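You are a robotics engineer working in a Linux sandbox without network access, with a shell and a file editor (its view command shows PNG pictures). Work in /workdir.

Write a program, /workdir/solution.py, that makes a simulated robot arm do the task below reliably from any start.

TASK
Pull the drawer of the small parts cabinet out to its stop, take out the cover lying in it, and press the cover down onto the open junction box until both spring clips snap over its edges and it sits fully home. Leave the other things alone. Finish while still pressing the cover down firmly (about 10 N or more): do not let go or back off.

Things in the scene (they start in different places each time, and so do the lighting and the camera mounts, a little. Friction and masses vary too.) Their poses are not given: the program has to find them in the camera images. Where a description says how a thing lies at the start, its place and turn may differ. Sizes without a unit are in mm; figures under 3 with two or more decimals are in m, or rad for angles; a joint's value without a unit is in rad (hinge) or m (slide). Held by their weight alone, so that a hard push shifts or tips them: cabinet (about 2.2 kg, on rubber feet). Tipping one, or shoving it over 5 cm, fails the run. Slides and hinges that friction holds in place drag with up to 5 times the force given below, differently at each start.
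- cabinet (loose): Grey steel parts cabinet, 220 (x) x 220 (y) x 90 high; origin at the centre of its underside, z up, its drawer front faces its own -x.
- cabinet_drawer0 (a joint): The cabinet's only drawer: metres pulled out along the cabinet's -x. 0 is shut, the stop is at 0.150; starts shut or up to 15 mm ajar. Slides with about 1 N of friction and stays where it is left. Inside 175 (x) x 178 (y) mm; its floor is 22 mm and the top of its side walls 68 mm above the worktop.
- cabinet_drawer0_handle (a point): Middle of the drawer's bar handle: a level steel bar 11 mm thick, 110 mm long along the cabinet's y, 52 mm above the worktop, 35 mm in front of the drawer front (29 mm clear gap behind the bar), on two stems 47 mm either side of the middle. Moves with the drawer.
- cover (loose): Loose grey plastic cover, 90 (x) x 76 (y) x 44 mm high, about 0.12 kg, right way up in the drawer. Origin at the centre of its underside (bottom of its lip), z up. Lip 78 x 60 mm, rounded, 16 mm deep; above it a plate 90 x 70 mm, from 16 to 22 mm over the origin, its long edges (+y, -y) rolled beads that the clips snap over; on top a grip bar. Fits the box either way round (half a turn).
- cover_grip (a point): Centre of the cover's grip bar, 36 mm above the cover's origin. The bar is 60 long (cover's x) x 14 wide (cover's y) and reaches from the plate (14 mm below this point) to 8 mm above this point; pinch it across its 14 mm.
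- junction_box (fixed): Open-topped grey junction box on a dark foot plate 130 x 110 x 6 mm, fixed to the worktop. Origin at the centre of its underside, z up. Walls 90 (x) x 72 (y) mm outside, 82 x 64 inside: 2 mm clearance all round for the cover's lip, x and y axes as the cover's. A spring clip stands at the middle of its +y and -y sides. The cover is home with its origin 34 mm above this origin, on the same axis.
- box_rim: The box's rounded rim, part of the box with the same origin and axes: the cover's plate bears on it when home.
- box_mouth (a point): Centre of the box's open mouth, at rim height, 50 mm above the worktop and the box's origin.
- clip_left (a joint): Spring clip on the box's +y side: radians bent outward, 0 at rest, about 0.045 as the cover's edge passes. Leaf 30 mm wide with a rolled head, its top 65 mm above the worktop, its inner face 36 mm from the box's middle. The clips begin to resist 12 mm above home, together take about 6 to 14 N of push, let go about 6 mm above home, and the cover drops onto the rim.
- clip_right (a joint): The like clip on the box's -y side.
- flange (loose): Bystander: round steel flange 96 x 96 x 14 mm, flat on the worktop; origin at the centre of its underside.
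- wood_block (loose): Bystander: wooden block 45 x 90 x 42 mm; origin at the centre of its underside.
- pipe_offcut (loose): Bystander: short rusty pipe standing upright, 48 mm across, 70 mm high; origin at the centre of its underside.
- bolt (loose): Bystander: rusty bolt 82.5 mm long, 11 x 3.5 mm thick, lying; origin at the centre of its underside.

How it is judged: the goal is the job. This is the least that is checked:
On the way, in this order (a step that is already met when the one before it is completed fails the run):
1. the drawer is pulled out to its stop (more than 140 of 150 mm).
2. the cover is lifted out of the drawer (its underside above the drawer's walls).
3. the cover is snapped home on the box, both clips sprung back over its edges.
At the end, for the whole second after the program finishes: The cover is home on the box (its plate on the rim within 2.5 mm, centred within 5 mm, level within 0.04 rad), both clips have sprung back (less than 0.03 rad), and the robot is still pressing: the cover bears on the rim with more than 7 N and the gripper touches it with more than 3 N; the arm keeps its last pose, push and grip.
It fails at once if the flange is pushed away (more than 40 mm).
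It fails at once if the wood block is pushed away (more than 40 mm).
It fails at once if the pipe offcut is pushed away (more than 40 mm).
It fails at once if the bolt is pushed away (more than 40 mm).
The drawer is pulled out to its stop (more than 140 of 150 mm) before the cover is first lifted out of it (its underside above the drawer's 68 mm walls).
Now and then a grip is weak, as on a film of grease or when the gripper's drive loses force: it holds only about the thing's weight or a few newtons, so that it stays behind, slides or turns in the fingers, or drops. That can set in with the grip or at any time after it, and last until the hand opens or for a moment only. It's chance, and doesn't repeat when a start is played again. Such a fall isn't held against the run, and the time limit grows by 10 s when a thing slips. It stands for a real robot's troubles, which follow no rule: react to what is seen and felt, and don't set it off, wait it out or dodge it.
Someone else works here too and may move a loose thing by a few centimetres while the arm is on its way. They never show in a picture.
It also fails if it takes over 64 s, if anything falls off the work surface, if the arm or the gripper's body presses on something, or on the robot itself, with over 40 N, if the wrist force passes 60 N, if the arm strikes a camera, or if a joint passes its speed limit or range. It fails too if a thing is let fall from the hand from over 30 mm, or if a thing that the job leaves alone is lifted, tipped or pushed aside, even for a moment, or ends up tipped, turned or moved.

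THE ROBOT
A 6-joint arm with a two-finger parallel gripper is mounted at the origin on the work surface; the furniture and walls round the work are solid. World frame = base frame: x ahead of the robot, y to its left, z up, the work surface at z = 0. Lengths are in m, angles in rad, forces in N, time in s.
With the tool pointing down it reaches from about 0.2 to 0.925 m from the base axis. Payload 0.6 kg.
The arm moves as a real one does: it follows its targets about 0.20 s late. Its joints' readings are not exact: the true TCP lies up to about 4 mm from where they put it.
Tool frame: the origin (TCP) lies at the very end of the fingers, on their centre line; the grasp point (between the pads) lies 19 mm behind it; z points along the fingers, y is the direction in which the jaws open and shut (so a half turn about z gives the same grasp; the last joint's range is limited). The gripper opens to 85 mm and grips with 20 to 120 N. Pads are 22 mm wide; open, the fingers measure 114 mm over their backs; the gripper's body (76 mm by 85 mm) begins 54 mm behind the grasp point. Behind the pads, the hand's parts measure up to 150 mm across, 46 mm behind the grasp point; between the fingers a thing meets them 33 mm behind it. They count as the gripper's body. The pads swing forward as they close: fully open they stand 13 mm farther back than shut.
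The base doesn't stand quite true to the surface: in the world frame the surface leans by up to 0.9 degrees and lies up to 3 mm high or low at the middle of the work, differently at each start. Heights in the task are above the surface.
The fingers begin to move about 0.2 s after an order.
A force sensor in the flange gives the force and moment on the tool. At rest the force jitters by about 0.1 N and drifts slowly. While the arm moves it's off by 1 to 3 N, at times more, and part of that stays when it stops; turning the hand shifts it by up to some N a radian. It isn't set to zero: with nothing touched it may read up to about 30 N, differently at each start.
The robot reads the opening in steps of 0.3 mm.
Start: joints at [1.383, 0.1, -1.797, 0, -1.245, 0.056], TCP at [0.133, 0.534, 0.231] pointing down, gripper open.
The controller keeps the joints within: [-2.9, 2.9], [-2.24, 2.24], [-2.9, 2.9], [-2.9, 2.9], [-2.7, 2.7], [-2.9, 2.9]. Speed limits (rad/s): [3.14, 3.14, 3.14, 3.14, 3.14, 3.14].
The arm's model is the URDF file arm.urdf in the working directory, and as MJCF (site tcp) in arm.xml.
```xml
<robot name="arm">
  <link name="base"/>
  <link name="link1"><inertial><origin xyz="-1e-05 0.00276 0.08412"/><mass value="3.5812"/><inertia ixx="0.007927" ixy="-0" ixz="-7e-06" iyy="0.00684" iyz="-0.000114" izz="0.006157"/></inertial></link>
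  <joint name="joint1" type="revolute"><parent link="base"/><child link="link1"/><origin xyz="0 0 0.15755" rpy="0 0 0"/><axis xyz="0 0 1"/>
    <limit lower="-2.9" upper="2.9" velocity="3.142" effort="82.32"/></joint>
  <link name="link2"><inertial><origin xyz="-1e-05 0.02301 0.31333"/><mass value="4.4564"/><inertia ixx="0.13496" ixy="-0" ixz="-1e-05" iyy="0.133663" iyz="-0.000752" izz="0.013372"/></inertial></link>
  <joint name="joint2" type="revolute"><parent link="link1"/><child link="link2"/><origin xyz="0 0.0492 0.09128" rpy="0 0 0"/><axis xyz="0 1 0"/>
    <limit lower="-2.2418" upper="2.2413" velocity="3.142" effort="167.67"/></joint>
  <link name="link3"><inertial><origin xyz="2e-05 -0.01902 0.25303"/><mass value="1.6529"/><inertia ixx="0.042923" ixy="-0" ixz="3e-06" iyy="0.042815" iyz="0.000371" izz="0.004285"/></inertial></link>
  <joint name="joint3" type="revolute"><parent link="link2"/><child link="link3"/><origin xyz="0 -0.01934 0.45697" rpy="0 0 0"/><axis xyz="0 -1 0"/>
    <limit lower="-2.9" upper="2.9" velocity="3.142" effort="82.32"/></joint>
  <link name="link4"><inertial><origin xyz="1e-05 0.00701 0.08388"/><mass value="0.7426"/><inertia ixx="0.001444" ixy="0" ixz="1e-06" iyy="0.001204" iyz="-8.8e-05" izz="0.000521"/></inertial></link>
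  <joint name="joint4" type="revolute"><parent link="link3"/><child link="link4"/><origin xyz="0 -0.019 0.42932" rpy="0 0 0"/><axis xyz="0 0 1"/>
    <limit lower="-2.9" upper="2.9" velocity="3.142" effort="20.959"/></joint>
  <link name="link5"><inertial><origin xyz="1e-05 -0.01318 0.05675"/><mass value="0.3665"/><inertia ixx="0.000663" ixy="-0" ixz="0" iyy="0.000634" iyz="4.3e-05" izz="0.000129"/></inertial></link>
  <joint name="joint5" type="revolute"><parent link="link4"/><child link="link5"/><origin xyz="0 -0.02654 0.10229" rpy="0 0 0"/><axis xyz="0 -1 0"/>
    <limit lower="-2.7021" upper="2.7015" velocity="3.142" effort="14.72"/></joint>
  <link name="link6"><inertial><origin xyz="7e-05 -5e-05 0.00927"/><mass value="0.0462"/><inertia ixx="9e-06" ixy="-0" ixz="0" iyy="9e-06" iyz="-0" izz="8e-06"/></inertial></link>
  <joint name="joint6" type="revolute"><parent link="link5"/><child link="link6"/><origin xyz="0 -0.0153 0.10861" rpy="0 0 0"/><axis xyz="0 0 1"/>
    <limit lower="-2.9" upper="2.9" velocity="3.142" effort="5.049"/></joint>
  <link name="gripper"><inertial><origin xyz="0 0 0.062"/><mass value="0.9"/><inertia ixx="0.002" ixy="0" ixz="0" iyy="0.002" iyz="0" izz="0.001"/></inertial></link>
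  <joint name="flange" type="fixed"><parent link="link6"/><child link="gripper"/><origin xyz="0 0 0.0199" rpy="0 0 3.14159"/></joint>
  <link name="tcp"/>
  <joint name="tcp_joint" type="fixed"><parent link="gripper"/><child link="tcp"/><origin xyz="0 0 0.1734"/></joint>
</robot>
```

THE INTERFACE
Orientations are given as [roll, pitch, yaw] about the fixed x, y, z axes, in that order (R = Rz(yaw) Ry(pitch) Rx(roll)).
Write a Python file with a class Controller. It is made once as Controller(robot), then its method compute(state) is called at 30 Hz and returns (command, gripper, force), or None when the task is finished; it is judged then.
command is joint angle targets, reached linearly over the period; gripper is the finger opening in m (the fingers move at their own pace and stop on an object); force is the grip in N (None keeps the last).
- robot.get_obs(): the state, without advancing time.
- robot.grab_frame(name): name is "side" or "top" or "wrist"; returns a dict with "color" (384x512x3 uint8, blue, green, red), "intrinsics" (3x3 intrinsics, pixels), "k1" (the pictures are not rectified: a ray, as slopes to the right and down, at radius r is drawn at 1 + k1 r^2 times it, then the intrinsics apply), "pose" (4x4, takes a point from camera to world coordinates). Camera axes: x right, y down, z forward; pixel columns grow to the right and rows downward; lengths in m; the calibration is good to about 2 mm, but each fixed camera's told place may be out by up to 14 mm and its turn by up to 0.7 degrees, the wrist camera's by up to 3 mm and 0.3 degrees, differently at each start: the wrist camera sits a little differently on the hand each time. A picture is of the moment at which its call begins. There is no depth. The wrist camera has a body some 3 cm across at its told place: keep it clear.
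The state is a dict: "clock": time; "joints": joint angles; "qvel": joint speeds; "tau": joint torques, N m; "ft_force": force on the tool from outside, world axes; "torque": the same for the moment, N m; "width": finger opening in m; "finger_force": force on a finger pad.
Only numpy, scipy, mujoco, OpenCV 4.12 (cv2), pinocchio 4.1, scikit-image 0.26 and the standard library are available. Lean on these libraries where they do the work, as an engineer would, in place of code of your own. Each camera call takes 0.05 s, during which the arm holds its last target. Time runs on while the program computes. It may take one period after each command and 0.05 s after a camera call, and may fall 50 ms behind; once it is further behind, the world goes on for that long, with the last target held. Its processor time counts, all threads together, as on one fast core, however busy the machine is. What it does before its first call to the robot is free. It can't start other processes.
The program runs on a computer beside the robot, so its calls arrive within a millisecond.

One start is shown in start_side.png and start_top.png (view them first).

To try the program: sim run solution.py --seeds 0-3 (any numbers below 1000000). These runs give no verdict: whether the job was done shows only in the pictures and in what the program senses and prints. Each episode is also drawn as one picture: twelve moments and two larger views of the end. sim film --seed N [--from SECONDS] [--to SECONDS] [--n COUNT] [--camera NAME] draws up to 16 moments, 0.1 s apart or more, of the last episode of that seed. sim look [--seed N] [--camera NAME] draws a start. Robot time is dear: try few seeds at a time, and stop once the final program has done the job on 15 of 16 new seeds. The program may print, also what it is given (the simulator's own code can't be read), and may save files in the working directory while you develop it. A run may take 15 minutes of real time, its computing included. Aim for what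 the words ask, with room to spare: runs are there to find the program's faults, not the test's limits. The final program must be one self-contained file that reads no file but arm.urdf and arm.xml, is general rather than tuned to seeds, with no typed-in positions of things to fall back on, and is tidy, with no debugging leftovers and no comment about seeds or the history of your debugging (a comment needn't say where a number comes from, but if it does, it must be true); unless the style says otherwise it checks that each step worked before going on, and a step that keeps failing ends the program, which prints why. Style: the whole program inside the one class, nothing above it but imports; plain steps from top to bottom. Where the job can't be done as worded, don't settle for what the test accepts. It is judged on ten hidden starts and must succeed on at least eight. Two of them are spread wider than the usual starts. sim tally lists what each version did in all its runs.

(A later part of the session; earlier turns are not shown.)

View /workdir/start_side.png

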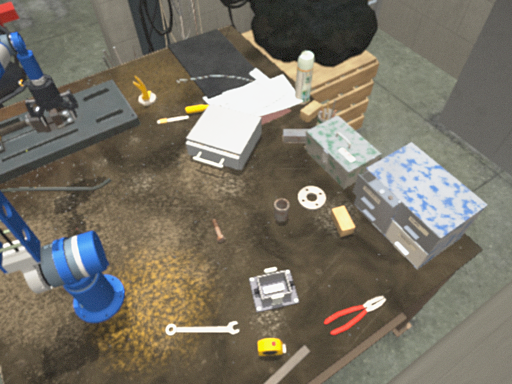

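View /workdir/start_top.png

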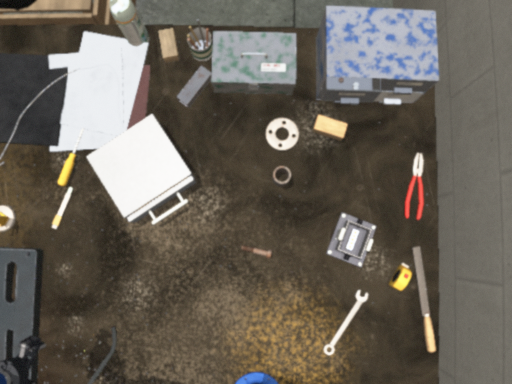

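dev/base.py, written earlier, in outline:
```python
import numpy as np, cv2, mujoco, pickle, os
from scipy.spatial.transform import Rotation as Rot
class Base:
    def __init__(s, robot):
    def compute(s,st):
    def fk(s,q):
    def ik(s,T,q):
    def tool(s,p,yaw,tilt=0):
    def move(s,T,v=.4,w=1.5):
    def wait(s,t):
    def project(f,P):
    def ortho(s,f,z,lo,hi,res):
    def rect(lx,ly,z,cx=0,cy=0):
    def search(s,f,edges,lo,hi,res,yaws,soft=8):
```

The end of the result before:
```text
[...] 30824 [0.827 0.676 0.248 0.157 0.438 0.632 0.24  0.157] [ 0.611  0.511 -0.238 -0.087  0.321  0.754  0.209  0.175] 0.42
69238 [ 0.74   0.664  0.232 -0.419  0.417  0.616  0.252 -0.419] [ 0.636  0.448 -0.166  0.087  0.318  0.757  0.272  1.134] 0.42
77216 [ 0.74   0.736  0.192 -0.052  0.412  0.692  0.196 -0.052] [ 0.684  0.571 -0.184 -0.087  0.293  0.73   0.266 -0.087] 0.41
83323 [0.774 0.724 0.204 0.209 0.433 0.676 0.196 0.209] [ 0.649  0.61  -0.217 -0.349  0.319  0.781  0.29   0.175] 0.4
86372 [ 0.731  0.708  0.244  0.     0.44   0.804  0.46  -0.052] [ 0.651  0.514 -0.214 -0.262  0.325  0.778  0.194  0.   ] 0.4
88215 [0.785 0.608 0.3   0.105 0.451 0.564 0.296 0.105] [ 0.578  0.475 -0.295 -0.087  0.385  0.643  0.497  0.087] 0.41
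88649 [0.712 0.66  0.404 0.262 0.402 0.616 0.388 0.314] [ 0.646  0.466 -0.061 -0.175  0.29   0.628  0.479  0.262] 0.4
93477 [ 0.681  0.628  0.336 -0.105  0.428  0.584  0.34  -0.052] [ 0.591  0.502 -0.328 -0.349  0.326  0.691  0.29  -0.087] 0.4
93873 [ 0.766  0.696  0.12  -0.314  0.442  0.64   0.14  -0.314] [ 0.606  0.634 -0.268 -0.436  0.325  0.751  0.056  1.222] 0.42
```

```bash
cd /workdir; cat dev/base.py > dev/ex1.py; cat >> dev/ex1.py <<'E'
class Controller(Base):
    def job(s):
        top=s.robot.grab_frame('top');key=int(abs(top['pose'][0,3])*1e7)%100000
        cab,box=s.coarse(top);cab=cab[0,1:];box=box[0,1:];out={'cab':cab,'box':box,'views':[]};log=[]
        def snap(name):
            yield from s.wait(.7)
            f=s.robot.grab_frame('wrist');f['name']=name;f['st']=s.state;f['q']=s.q;out['views'].append(f)
            print(name,((s.fk(s.state['joints'])-s.fk(s.q))[:3,3]*1e3).round(2),s.state['ft_force'].round(2),s.state['width'])
        u=lambda a:np.array([np.cos(a),np.sin(a),0])
        h=np.r_[cab[:2],0]-.15*u(cab[2])
        for nm,yaw,z,back in(('cab0',cab[2]+np.pi/2,.22,.02),('cab1',cab[2]+np.pi/2,.13,.02),('cab2',cab[2],.2,.0)):
            yield from s.move(s.tool(h+[0,0,z]-back*u(yaw),yaw));yield from snap(nm)
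        b=np.r_[box[:2],0]
        for nm,yaw,z,back in(('box0',box[2],.2,.02),('box1',box[2],.12,.03),('box2',box[2]+np.pi/2,.12,.03),('box3',box[2]-np.pi/2,.12,.03)):
            yield from s.move(s.tool(b+[0,0,z]-back*u(yaw),yaw));yield from snap(nm)
        s.opening=.026;yield from s.wait(.5);yield from snap('w26')
        pickle.dump(out,open(f'/workdir/data/ex1_{key}.pkl','wb'));print(key)
E
sim run dev/ex1.py --seeds 0-1; cat > dev/views.py <<'E'
import pickle,sys,cv2,numpy as np
d=pickle.load(open(sys.argv[1],'rb'));ims=[v['color'] for v in d['views']]
while len(ims)%4: ims.append(ims[0]*0)
cv2.imwrite(sys.argv[2],np.vstack([np.hstack(ims[i:i+4]) for i in range(0,len(ims),4)]))
E
python3 dev/views.py data/ex1_24086.pkl pics/a.png;python3 dev/views.py data/ex1_88649.pkl pics/b.png
```

View /workdir/pics/a.png

View /workdir/pics/b.png

```text
seed 0: ran (18.9 s, 0.32 s of it while the program computed)
  peaks (forces smoothed over 0.04 s; joint_speed as a share of its limit): {'wrist_N': 1.41, 'joint_speed': 0.45}
  printed:
    cab0 [-0.17  0.28  0.06] [  4.49   9.31 -15.64] 0.084916
    cab1 [0.21 0.03 0.51] [  4.5    9.39 -15.74] 0.084916
    cab2 [-0.04  0.   -0.09] [ 10.74   1.17 -15.93] 0.084916
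    box0 [0.01 0.48 0.07] [ 10.54   4.3  -15.58] 0.084916
    box1 [0.22 0.04 0.42] [ 10.69   3.94 -15.61] 0.084916
    box2 [-0.03  0.06 -0.02] [  1.05   9.43 -16.12] 0.084916
    box3 [0.   0.04 0.  ] [  5.86  -5.27 -15.93] 0.084916
    w26 [0.01 0.04 0.01] [  5.77  -5.18 -15.96] 0.026013
    24086
seed 1: ran (19.05 s, 0.33 s of it while the program computed)
  peaks (forces smoothed over 0.04 s; joint_speed as a share of its limit): {'wrist_N': 1.4, 'joint_speed': 0.46}
  printed:
    cab0 [-0.29  0.3   0.07] [ 2.54 -6.1  -4.26] 0.084916
    cab1 [0.19 0.09 0.51] [ 2.96 -6.26 -4.02] 0.084916
    cab2 [-0.04 -0.01 -0.09] [-4.34 -9.52 -4.65] 0.084916
    box0 [0.08 0.24 0.23] [-5.84 -7.7  -4.1 ] 0.084916
    box1 [ 0.21 -0.01  0.36] [-6.04 -8.15 -3.76] 0.084916
    box2 [-0.02  0.03 -0.02] [ 1.64 -8.66 -4.03] 0.084916
    box3 [-0.    0.02 -0.  ] [-5.42 -1.47 -3.86] 0.084916
    w26 [0.01 0.03 0.01] [-5.52 -1.28 -3.87] 0.026013
    88649
seed 0 drawn, picture: /workdir/pics/film_18_0.png
seed 1 drawn, picture: /workdir/pics/film_18_1.png
2 run
```

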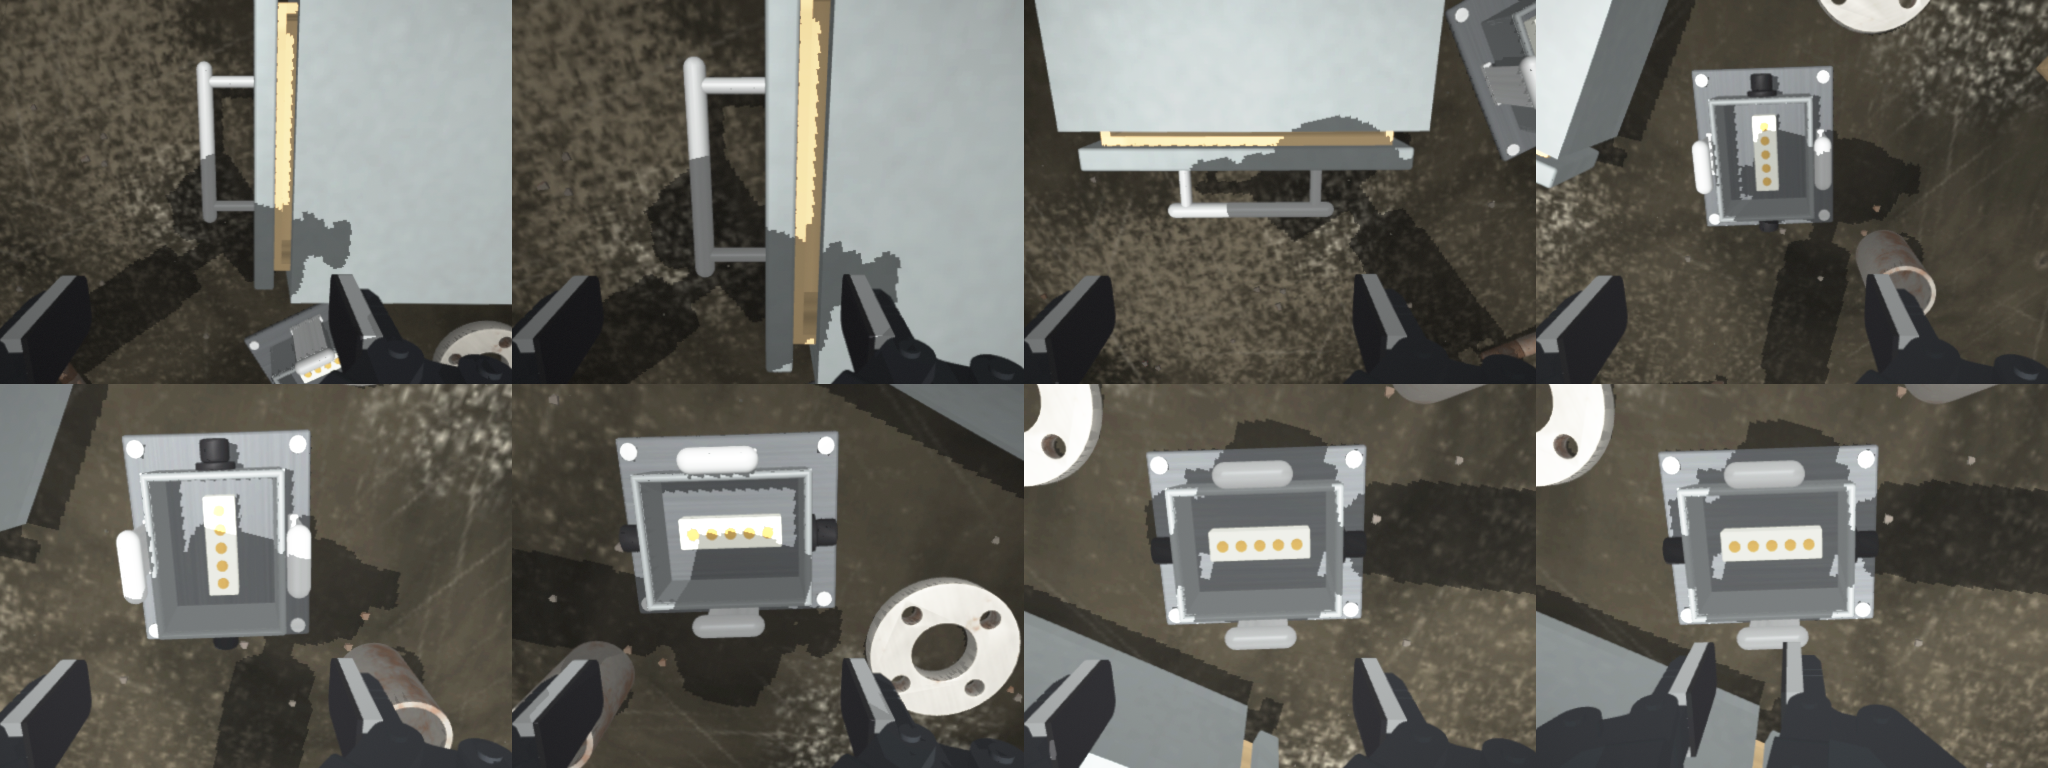

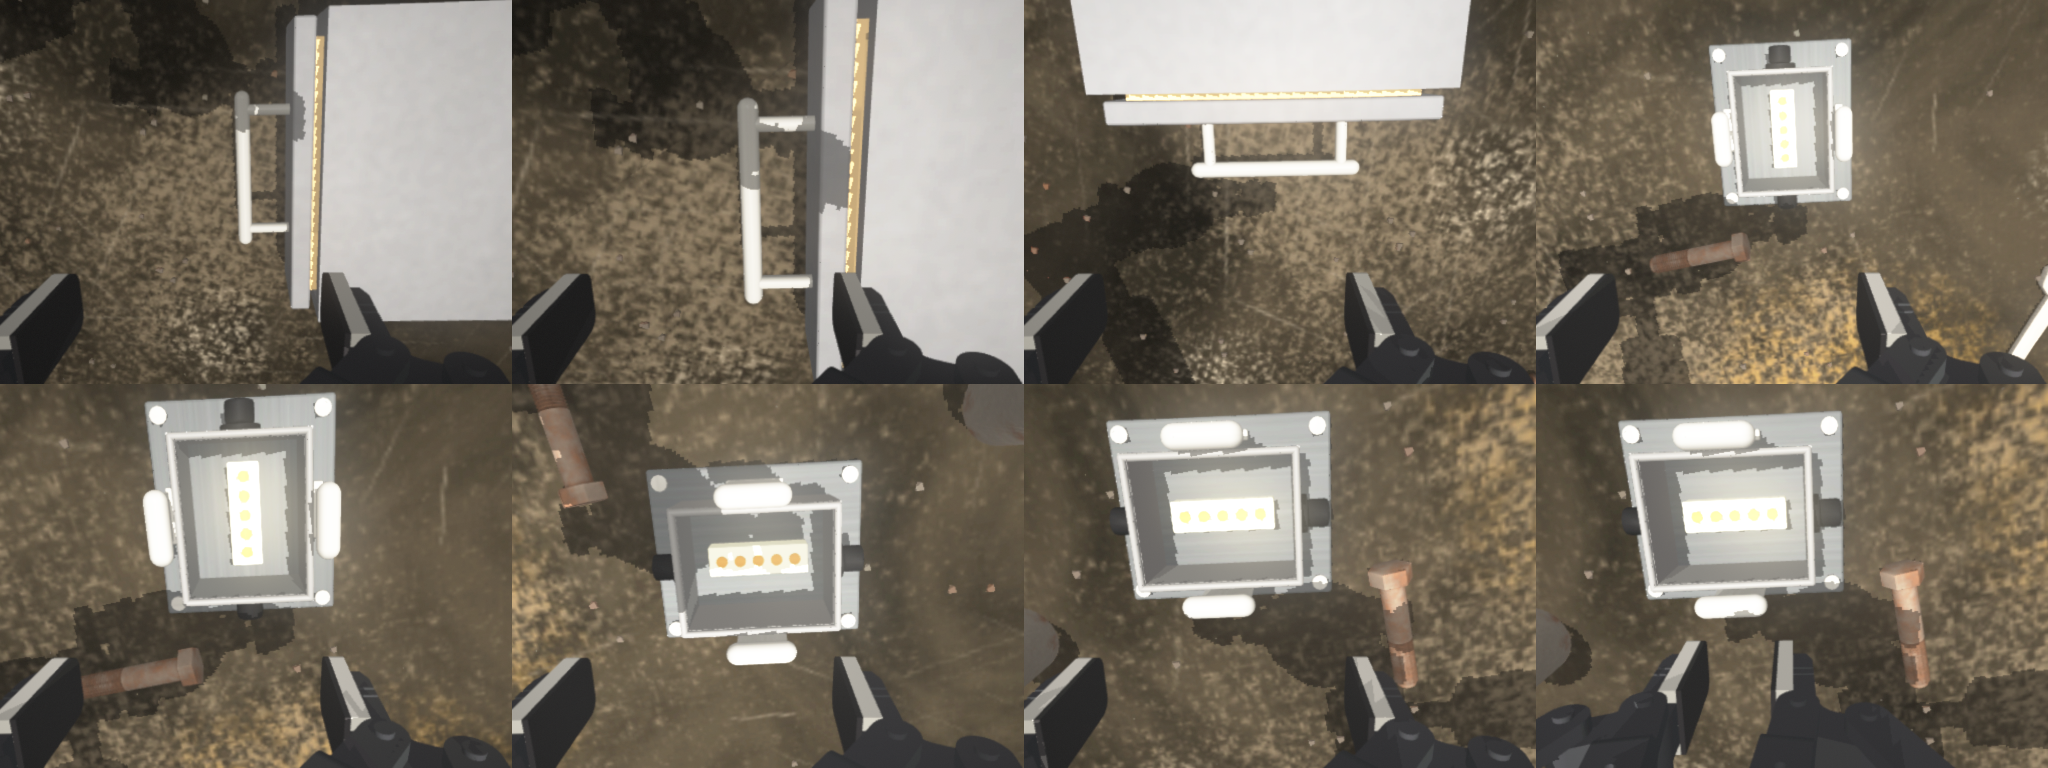

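```bash
cd /workdir; cat >> dev/base.py <<'E'
    @staticmethod
    def place(edges,pose):
        E=np.array(edges,float);R=Rot.from_euler('zyx',np.r_[pose[3:],0,0][:3][::1]).as_matrix() if len(pose)==4 else Rot.from_euler('ZYX',pose[3:6]).as_matrix()
        E[:,:3]=E[:,:3]@R.T+pose[:3];E[:,3:6]=E[:,3:6]@R.T+pose[:3];return E
    def fit(s,frames,shape,x0,sigma,reaches=(8,5,3,2),dbg=None):
        from scipy.optimize import least_squares
        from scipy.ndimage import map_coordinates
        E=shape(x0);n=np.maximum(2,(np.linalg.norm(E[:,3:6]-E[:,:3],axis=1)/.003).astype(int))
        idx=np.repeat(np.arange(len(E)),n);t=np.concatenate([(np.arange(k)+.5)/k for k in n])[:,None]
        def pts(E,f,dt=0):
            e=E[idx];d=e[:,3:6]-e[:,:3];P=e[:,:3]+(t+dt)*d
            side=np.cross(d,P-f['pose'][:3,3]);side/=np.linalg.norm(side,axis=1,keepdims=True)
            return s.project(f,P+side*e[:,6:7])
        ims=[cv2.GaussianBlur(np.log(f['color'].astype('f4')+25),(0,0),.6) for f in frames]
        x=np.array(x0,float)
        for reach in reaches:
            E=shape(x);M=[]
            for f,im in zip(frames,ims):
                p=pts(E,f);T=pts(E,f,.01)-p;T/=np.linalg.norm(T,axis=1,keepdims=True);N=np.c_[-T[:,1],T[:,0]]
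                o=np.arange(-reach-1,reach+1.01,.5)
                prof=0
                for a in(-2,-1,0,1,2):
                    uv=(p[:,None]+o[:,None]*N[:,None]+a*T[:,None]).astype('f4');prof=prof+cv2.remap(im,uv[...,0],uv[...,1],cv2.INTER_LINEAR,borderMode=cv2.BORDER_REPLICATE)/5
                g=prof[:,2:]-prof[:,:-2];o=o[1:-1];pol=E[idx,7:8]
                g=np.where(pol==0,np.sqrt((g*g).mean(2)),np.maximum(0,-pol*g.mean(2)))
                pk=(g[:,1:-1]>=g[:,:-2])&(g[:,1:-1]>g[:,2:])
                sc=pk*np.sqrt(g[:,1:-1])*np.exp(-.5*(o[1:-1]/reach)**2);k=sc.argmax(1)+1;i=np.arange(len(k))
                a,b,c=g[i,k-1],g[i,k],g[i,k+1];off=o[k]+.25*(a-c)/np.minimum(a-2*b+c,-1e-6)
                ins=(p>3).all(1)&(p<[508,380]).all(1)
                ok=ins&pk.any(1)&(b>.015);w=ok*b/(b+.04)
                M.append((p+np.where(ok,off,0)[:,None]*N,N,w,ins))
            def res(x):
                E=shape(x);return np.concatenate([((pts(E,f)-q)*N).sum(1) for f,(q,N,w,_) in zip(frames,M)])
            W=np.concatenate([m[2] for m in M])
            for _ in range(4):
                r=res(x);J=np.array([(res(x+1e-5*e)-r)/1e-5 for e in np.eye(len(x))]).T
                w=W/(1+(r/(reach/3))**2)**2
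                x=x-np.linalg.solve(J.T@(w[:,None]*J)+np.diag(1/sigma**2),J.T@(w*r)+(x-x0)/sigma**2)
        r=res(x);ins=np.concatenate([m[3] for m in M]);q=((np.abs(r)<1)&(W>0)).sum()/max(1,ins.sum())
        if dbg is not None:
            E=shape(x)
            for f,m in zip(frames,M):
                im=cv2.resize(f['color'],None,fx=2,fy=2,interpolation=cv2.INTER_CUBIC);p=pts(E,f);rr=((p-m[0])*m[1]).sum(1)
                for u,e,w in zip(p,rr,m[2]): cv2.circle(im,tuple(np.rint((u+.5)*2-.5).astype(int).tolist()),1,(0,255,0) if abs(e)<1 and w>0 else (0,0,255),-1)
                dbg.append(im)
        return x,q
    @staticmethod
    def rect8(lx,ly,z,cx=0,cy=0,r=0,pol=0):
        return [(*a,*b,r,pol) for a,b in Base.rect(lx,ly,z,cx,cy)]
    @staticmethod
    def rod(a,b,r,pol=1):
        return [(*a,*b,r,pol),(*b,*a,r,pol)]
E
cat > dev/t3.py <<'E'
import sys;sys.path.insert(0,'dev')
from base import *
import glob,time
np.set_printoptions(precision=4,suppress=True,linewidth=200)
class B(Base):
    def job(s): yield
b=B(None)
def box(x):
    sl,sw,sz,cy,cz,cr,rr=x[4:]
    E=b.rect8(.13,.11,.006,pol=1)+b.rect8(sl,sw,sz,pol=1)
    for a,c in b.rect(.086,.068,.05-rr): E+=b.rod(a,c,rr)
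    for sg in(-1,1):E+=b.rod((-.015,sg*cy,cz),(.015,sg*cy,cz),cr)
    return b.place(E,x[:4])
def cab(x):
    op,th,fz,fw,fx=x[4:]
    X=-.11-op
    E=b.rect8(.22,.22,.09)+b.rect8(th,fw,fz,cx=X-fx+th/2)+b.rod((X-fx-.035,-.055,.052),(X-fx-.035,.055,.052),.0055)
    for sg in(-1,1):E+=b.rod((X-fx-.028,sg*.047,.052),(X-fx-.005,sg*.047,.052),.0044)
    return b.place(E,x[:4])
for fn in sorted(glob.glob('data/ex1_*.pkl')):
    d=pickle.load(open(fn,'rb'));V=d['views'];dbg=[]
    c=d['box'];r=b.search(V[4],b.rect(.13,.11,.006)+b.rect(.06,.02,.018),c[:2]-.04,c[:2]+.04,.0015,c[2]+np.radians(np.arange(-6,7,1.5)))[0];print(r)
    x0=np.array([r[1],r[2],0,r[3],.056,.018,.018,.042,.059,.006,.002]);sg=np.array([.01]*3+[.1]+[.01]*7)
    for v in V[3:7]: print(b.fit([v],box,x0,sg))
    print('all',b.fit(V[3:5],box,x0,sg,dbg=dbg))
    c=d['cab'];r=b.search(V[2],b.rect(.22,.22,.09),c[:2]-.04,c[:2]+.04,.0015,c[2]+np.radians(np.arange(-3,4,1)))[0];print(r)
    u=np.array([np.cos(r[3]),np.sin(r[3])]);h=r[1:3]-.17*u
    H=[((-.0055,-.055,.052),(-.0055,.055,.052)),((.0055,-.055,.052),(.0055,.055,.052))]+[((.007,y,.052),(.03,y,.052)) for y in(-.0514,-.0426,.0426,.0514)]
    rh=b.search(V[2],H,h-.03,h+.03,.001,[r[3]])[0];op=-(rh[1:3]-r[1:3])@u-.11-.035-.016;print(rh,op)
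    x0=np.array([r[1],r[2],0,r[3],op,.016,.08,.21,.016]);sg=np.array([.01]*3+[.1]+[.01]*4+[.001])
    print('cab',b.fit(V[:3],cab,x0,sg,reaches=(12,8,5,3,2),dbg=dbg))
    cv2.imwrite(f'pics/fit_{fn[9:-4]}.png',np.vstack([np.hstack(dbg[:2]),np.hstack([dbg[2],dbg[4]])]))
E
python3 dev/t3.py
```

View /workdir/pics/fit_24086.png

```text
[ 0.6996  0.645  -0.0245  0.288 ]
(array([ 0.6458, -0.0233,  0.0014,  0.2983,  0.0607,  0.0187,  0.0211,  0.0443,  0.0503,  0.0094, -0.0017]), np.float64(0.759009009009009))
(array([ 0.6458, -0.0236,  0.0029,  0.2955,  0.0615,  0.0191,  0.0175,  0.0446,  0.0445,  0.0082,  0.0033]), np.float64(0.5157657657657657))
(array([ 0.6475, -0.0261,  0.0018,  0.2823,  0.0555,  0.0198,  0.0212,  0.0387,  0.0564,  0.0051,  0.0005]), np.float64(0.40540540540540543))
(array([ 0.6468, -0.0216,  0.0038,  0.2947,  0.0556,  0.0199,  0.0226,  0.0379,  0.0572,  0.0051,  0.    ]), np.float64(0.33783783783783783))
all (array([ 0.6458, -0.0233,  0.0021,  0.2958,  0.0612,  0.0186,  0.0189,  0.045 ,  0.0415,  0.0084,  0.0031]), np.float64(0.5033783783783784))
[ 0.294   0.755   0.182  -0.2094]
[ 0.6717  0.5857  0.2203 -0.2094] 0.012558177874654686
cab (array([ 0.7563,  0.1829,  0.0095, -0.2094,  0.0082,  0.0148,  0.0845,  0.2043,  0.016 ]), np.float64(0.4855721393034826))
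[ 0.5406  0.474  -0.074  -0.1222]
(array([ 0.4749, -0.0732, -0.002 , -0.1266,  0.0608,  0.0186,  0.0241,  0.0413,  0.0579,  0.0068, -0.0017]), np.float64(0.8026905829596412))
(array([ 0.4748, -0.0735, -0.0007, -0.1282,  0.0604,  0.0184,  0.0224,  0.0403,  0.0716,  0.0076, -0.0016]), np.float64(0.7354260089686099))
(array([ 0.474 , -0.0792, -0.    , -0.1275,  0.0702,  0.0101, -0.0104,  0.044 ,  0.0541,  0.0094, -0.0015]), np.float64(0.6636771300448431))
(array([ 0.4767, -0.0734,  0.0012, -0.1283,  0.053 ,  0.0187,  0.0181,  0.0417,  0.0541,  0.0071,  0.0021]), np.float64(0.4125560538116592))
all (array([ 0.4749, -0.0734, -0.0009, -0.1286,  0.0605,  0.0184,  0.0228,  0.0401,  0.07  ,  0.0071, -0.0017]), np.float64(0.804932735426009))
[0.3002 0.6665 0.394  0.2793]
[0.8002 0.5251 0.3531 0.2793] -0.013801581445545025
cab (array([ 0.6643,  0.3955, -0.0022,  0.2794, -0.0169,  0.0146,  0.0809,  0.2093,  0.016 ]), np.float64(0.549662487945998))
```

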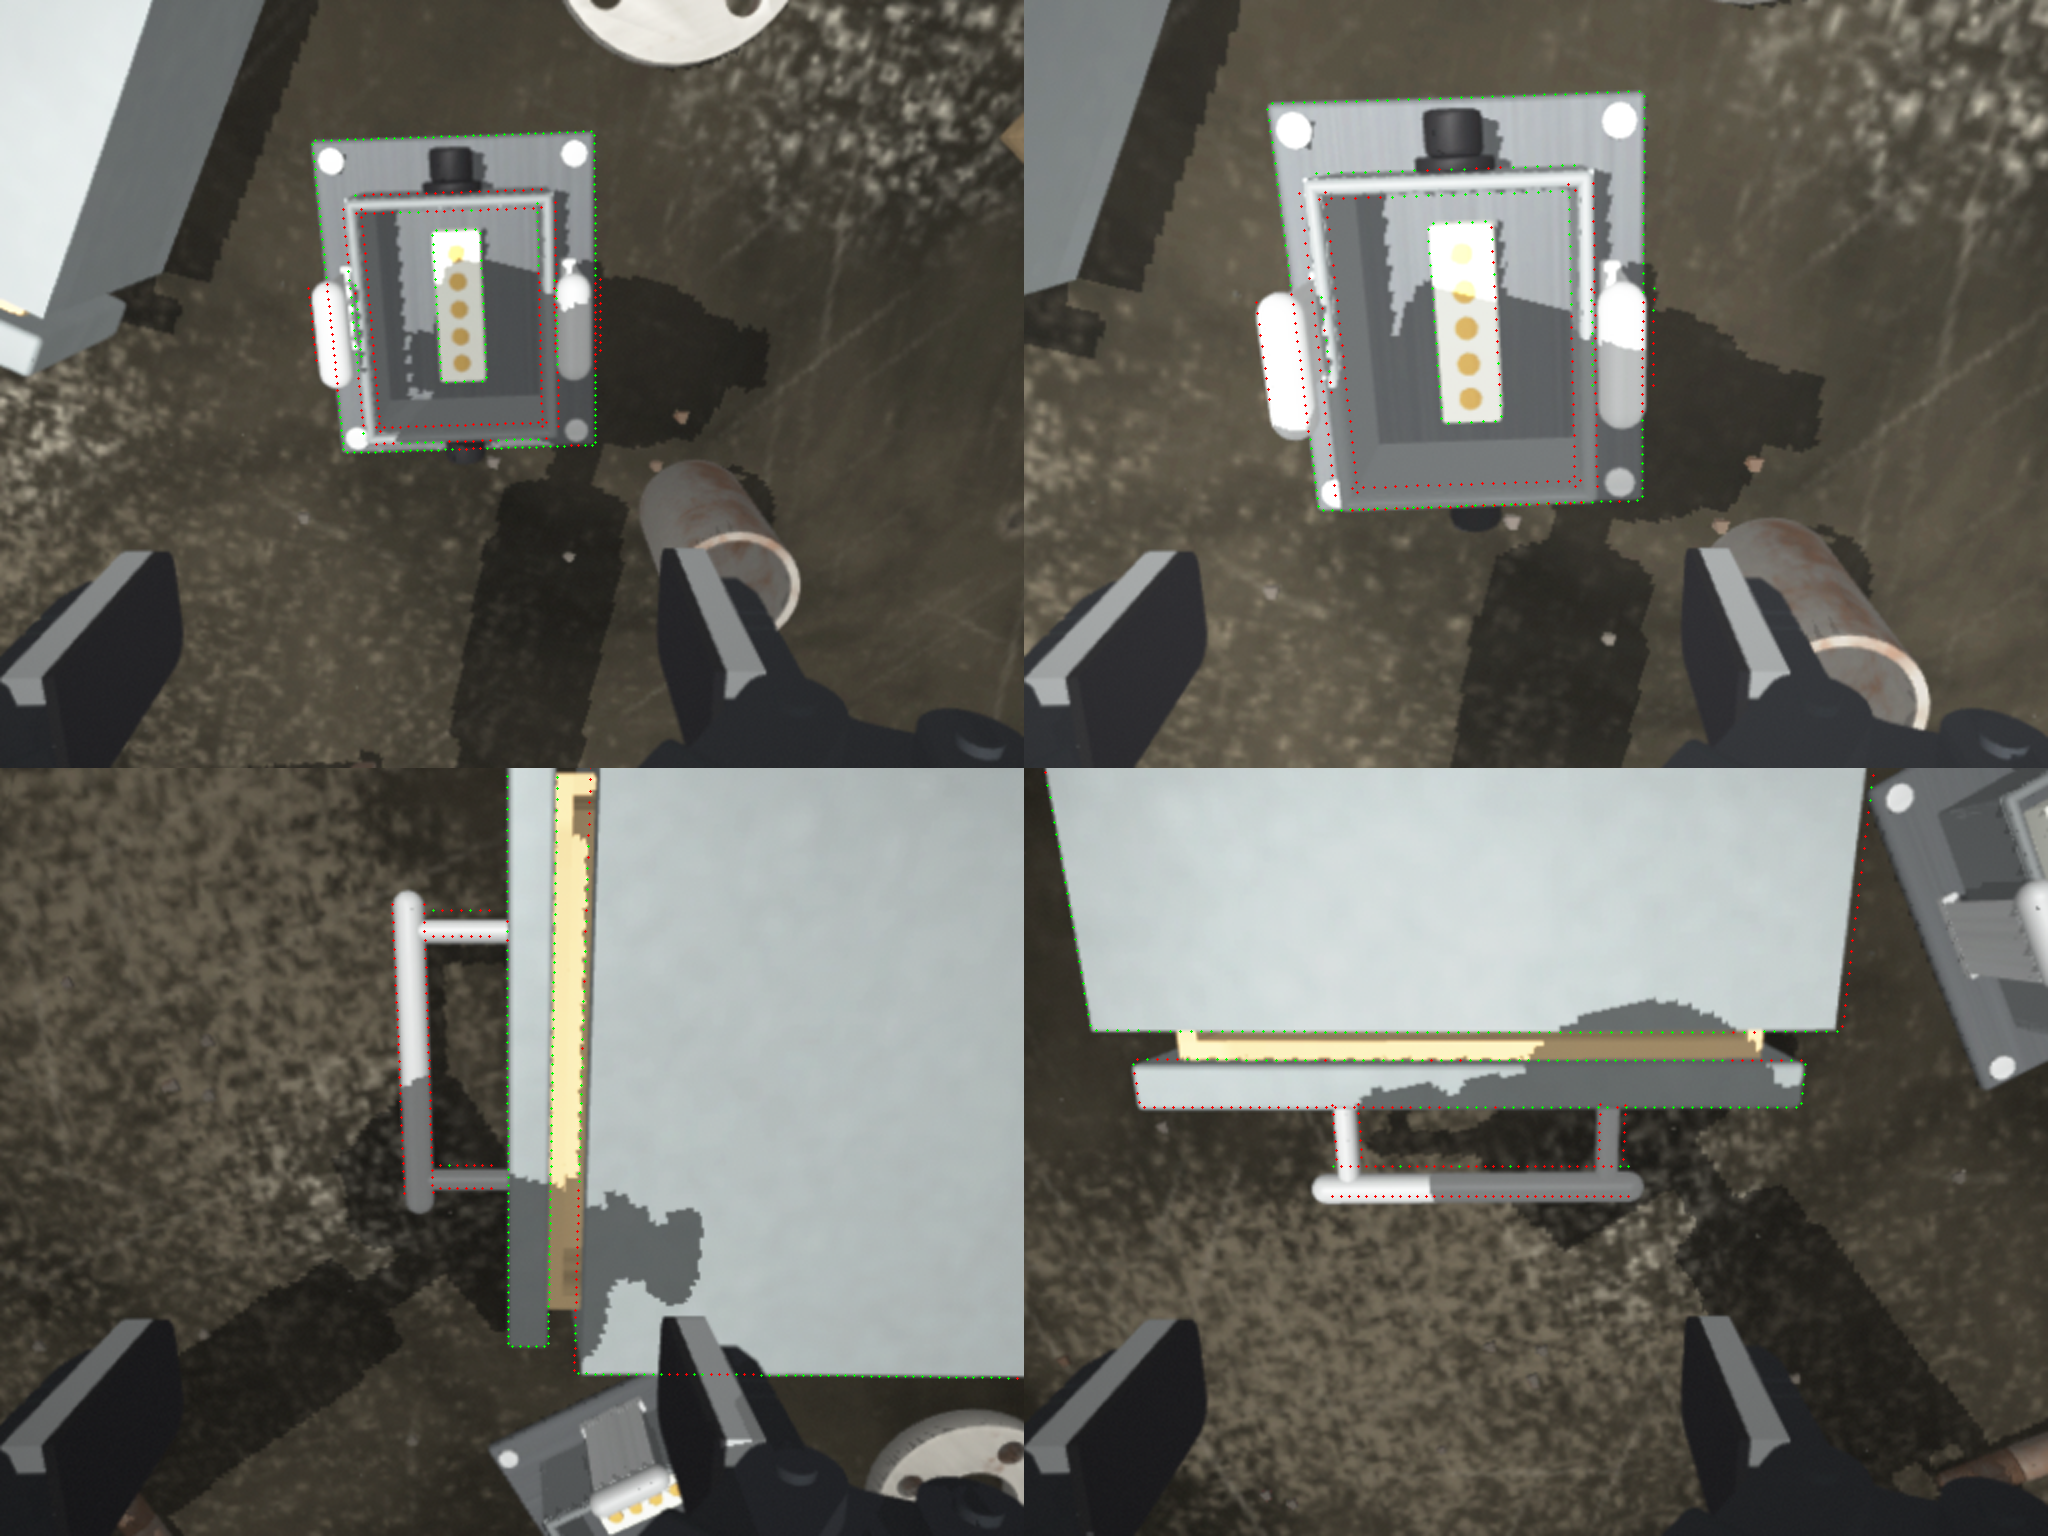

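```bash
cd /workdir; python3 - <<'E'
p='dev/base.py';t=open(p).read()
t=t.replace("np.cross(d,P-f['pose'][:3,3])","np.cross(d,f['pose'][:3,3]-P)")
t=t.replace("np.log(f['color'].astype('f4')+25)","f['color'].astype('f4')")
t=t.replace("g=prof[:,2:]-prof[:,:-2];","g=(prof[:,2:]-prof[:,:-2])/(prof.mean((1,2),keepdims=True)+25);")
open(p,'w').write(t)
p='dev/t3.py';t=open(p).read()
t=t.replace("b.rect(.06,.02,.018)","b.rect(.06,.018,.022)").replace(".056,.018,.018",".06,.018,.022")
t=t.replace("print('cab',","for v in V[:3]: print(b.fit([v],cab,x0,sg,reaches=(12,8,5,3,2)))\n    print('cab',")
t=t.replace("print(rh,op)","op=max(op,0.005);print(rh,op)")
open(p,'w').write(t)
E
python3 dev/t3.py
```

View /workdir/pics/fit_88649.png

```text
[ 0.7066  0.645  -0.0245  0.288 ]
(array([ 0.6457, -0.023 ,  0.0014,  0.296 ,  0.061 ,  0.0187,  0.0192,  0.0435,  0.0528,  0.0061,  0.0014]), np.float64(0.7299107142857143))
(array([ 0.646 , -0.0239,  0.004 ,  0.2956,  0.0602,  0.0187,  0.0191,  0.0424,  0.0577,  0.006 ,  0.0017]), np.float64(0.7388392857142857))
(array([ 0.648 , -0.0269, -0.0031,  0.2885,  0.0652,  0.0201,  0.0206,  0.0476,  0.0416,  0.0059,  0.0018]), np.float64(0.53125))
(array([ 0.6424, -0.0212, -0.0051,  0.2977,  0.0522,  0.0204,  0.0232,  0.048 ,  0.0446,  0.0063,  0.0023]), np.float64(0.4575892857142857))
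all (array([ 0.6458, -0.0234,  0.0025,  0.2953,  0.0612,  0.0187,  0.0181,  0.0429,  0.0568,  0.0058,  0.0015]), np.float64(0.7042410714285714))
[ 0.294   0.755   0.182  -0.2094]
[ 0.6717  0.5857  0.2203 -0.2094] 0.012558177874654686
(array([ 0.7557,  0.1811,  0.006 , -0.2093,  0.0081,  0.0152,  0.077 ,  0.213 ,  0.016 ]), np.float64(0.8567415730337079))
(array([ 0.754 ,  0.181 ,  0.0077, -0.2103,  0.0057,  0.0148,  0.0765,  0.2101,  0.0159]), np.float64(0.7972027972027972))
(array([ 0.7564,  0.1844,  0.0069, -0.2061,  0.0111,  0.0162,  0.0757,  0.2144,  0.016 ]), np.float64(0.9184782608695652))
cab (array([ 0.7564,  0.1831,  0.0093, -0.2067,  0.0077,  0.0139,  0.0889,  0.2   ,  0.016 ]), np.float64(0.643141153081511))
[ 0.5573  0.474  -0.074  -0.1222]
(array([ 0.4745, -0.0731, -0.    , -0.1272,  0.0612,  0.0188,  0.02  ,  0.0421,  0.0614,  0.0057,  0.0016]), np.float64(0.8702460850111857))
(array([ 0.4744, -0.0735,  0.0004, -0.1291,  0.0609,  0.0186,  0.0192,  0.043 ,  0.0571,  0.0057,  0.0015]), np.float64(0.7740492170022372))
(array([ 0.4747, -0.0783,  0.0028, -0.1265,  0.06  ,  0.0207,  0.0182,  0.0448,  0.0469,  0.0099,  0.0017]), np.float64(0.5525727069351231))
(array([ 0.4726, -0.0729, -0.0001, -0.1282,  0.0657,  0.0187,  0.0196,  0.0436,  0.0544,  0.0069,  0.0015]), np.float64(0.49217002237136465))
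all (array([ 0.4744, -0.0733,  0.0002, -0.128 ,  0.0611,  0.0186,  0.0189,  0.0426,  0.0584,  0.0059,  0.0016]), np.float64(0.79082774049217))
[0.3002 0.6665 0.394  0.2793]
[0.8002 0.5251 0.3531 0.2793] 0.005
(array([0.6664, 0.3883, 0.0003, 0.2798, 0.0022, 0.0197, 0.0717, 0.2078, 0.016 ]), np.float64(0.6020151133501259))
(array([ 0.6648,  0.393 , -0.0005,  0.2786,  0.0038,  0.0209,  0.0806,  0.21  ,  0.016 ]), np.float64(0.563573883161512))
(array([0.667 , 0.3946, 0.0014, 0.2817, 0.0051, 0.0227, 0.104 , 0.195 , 0.016 ]), np.float64(0.6410958904109589))
cab (array([0.6645, 0.3937, 0.0013, 0.2796, 0.0034, 0.0207, 0.0785, 0.2135, 0.016 ]), np.float64(0.49173955296404276))
```

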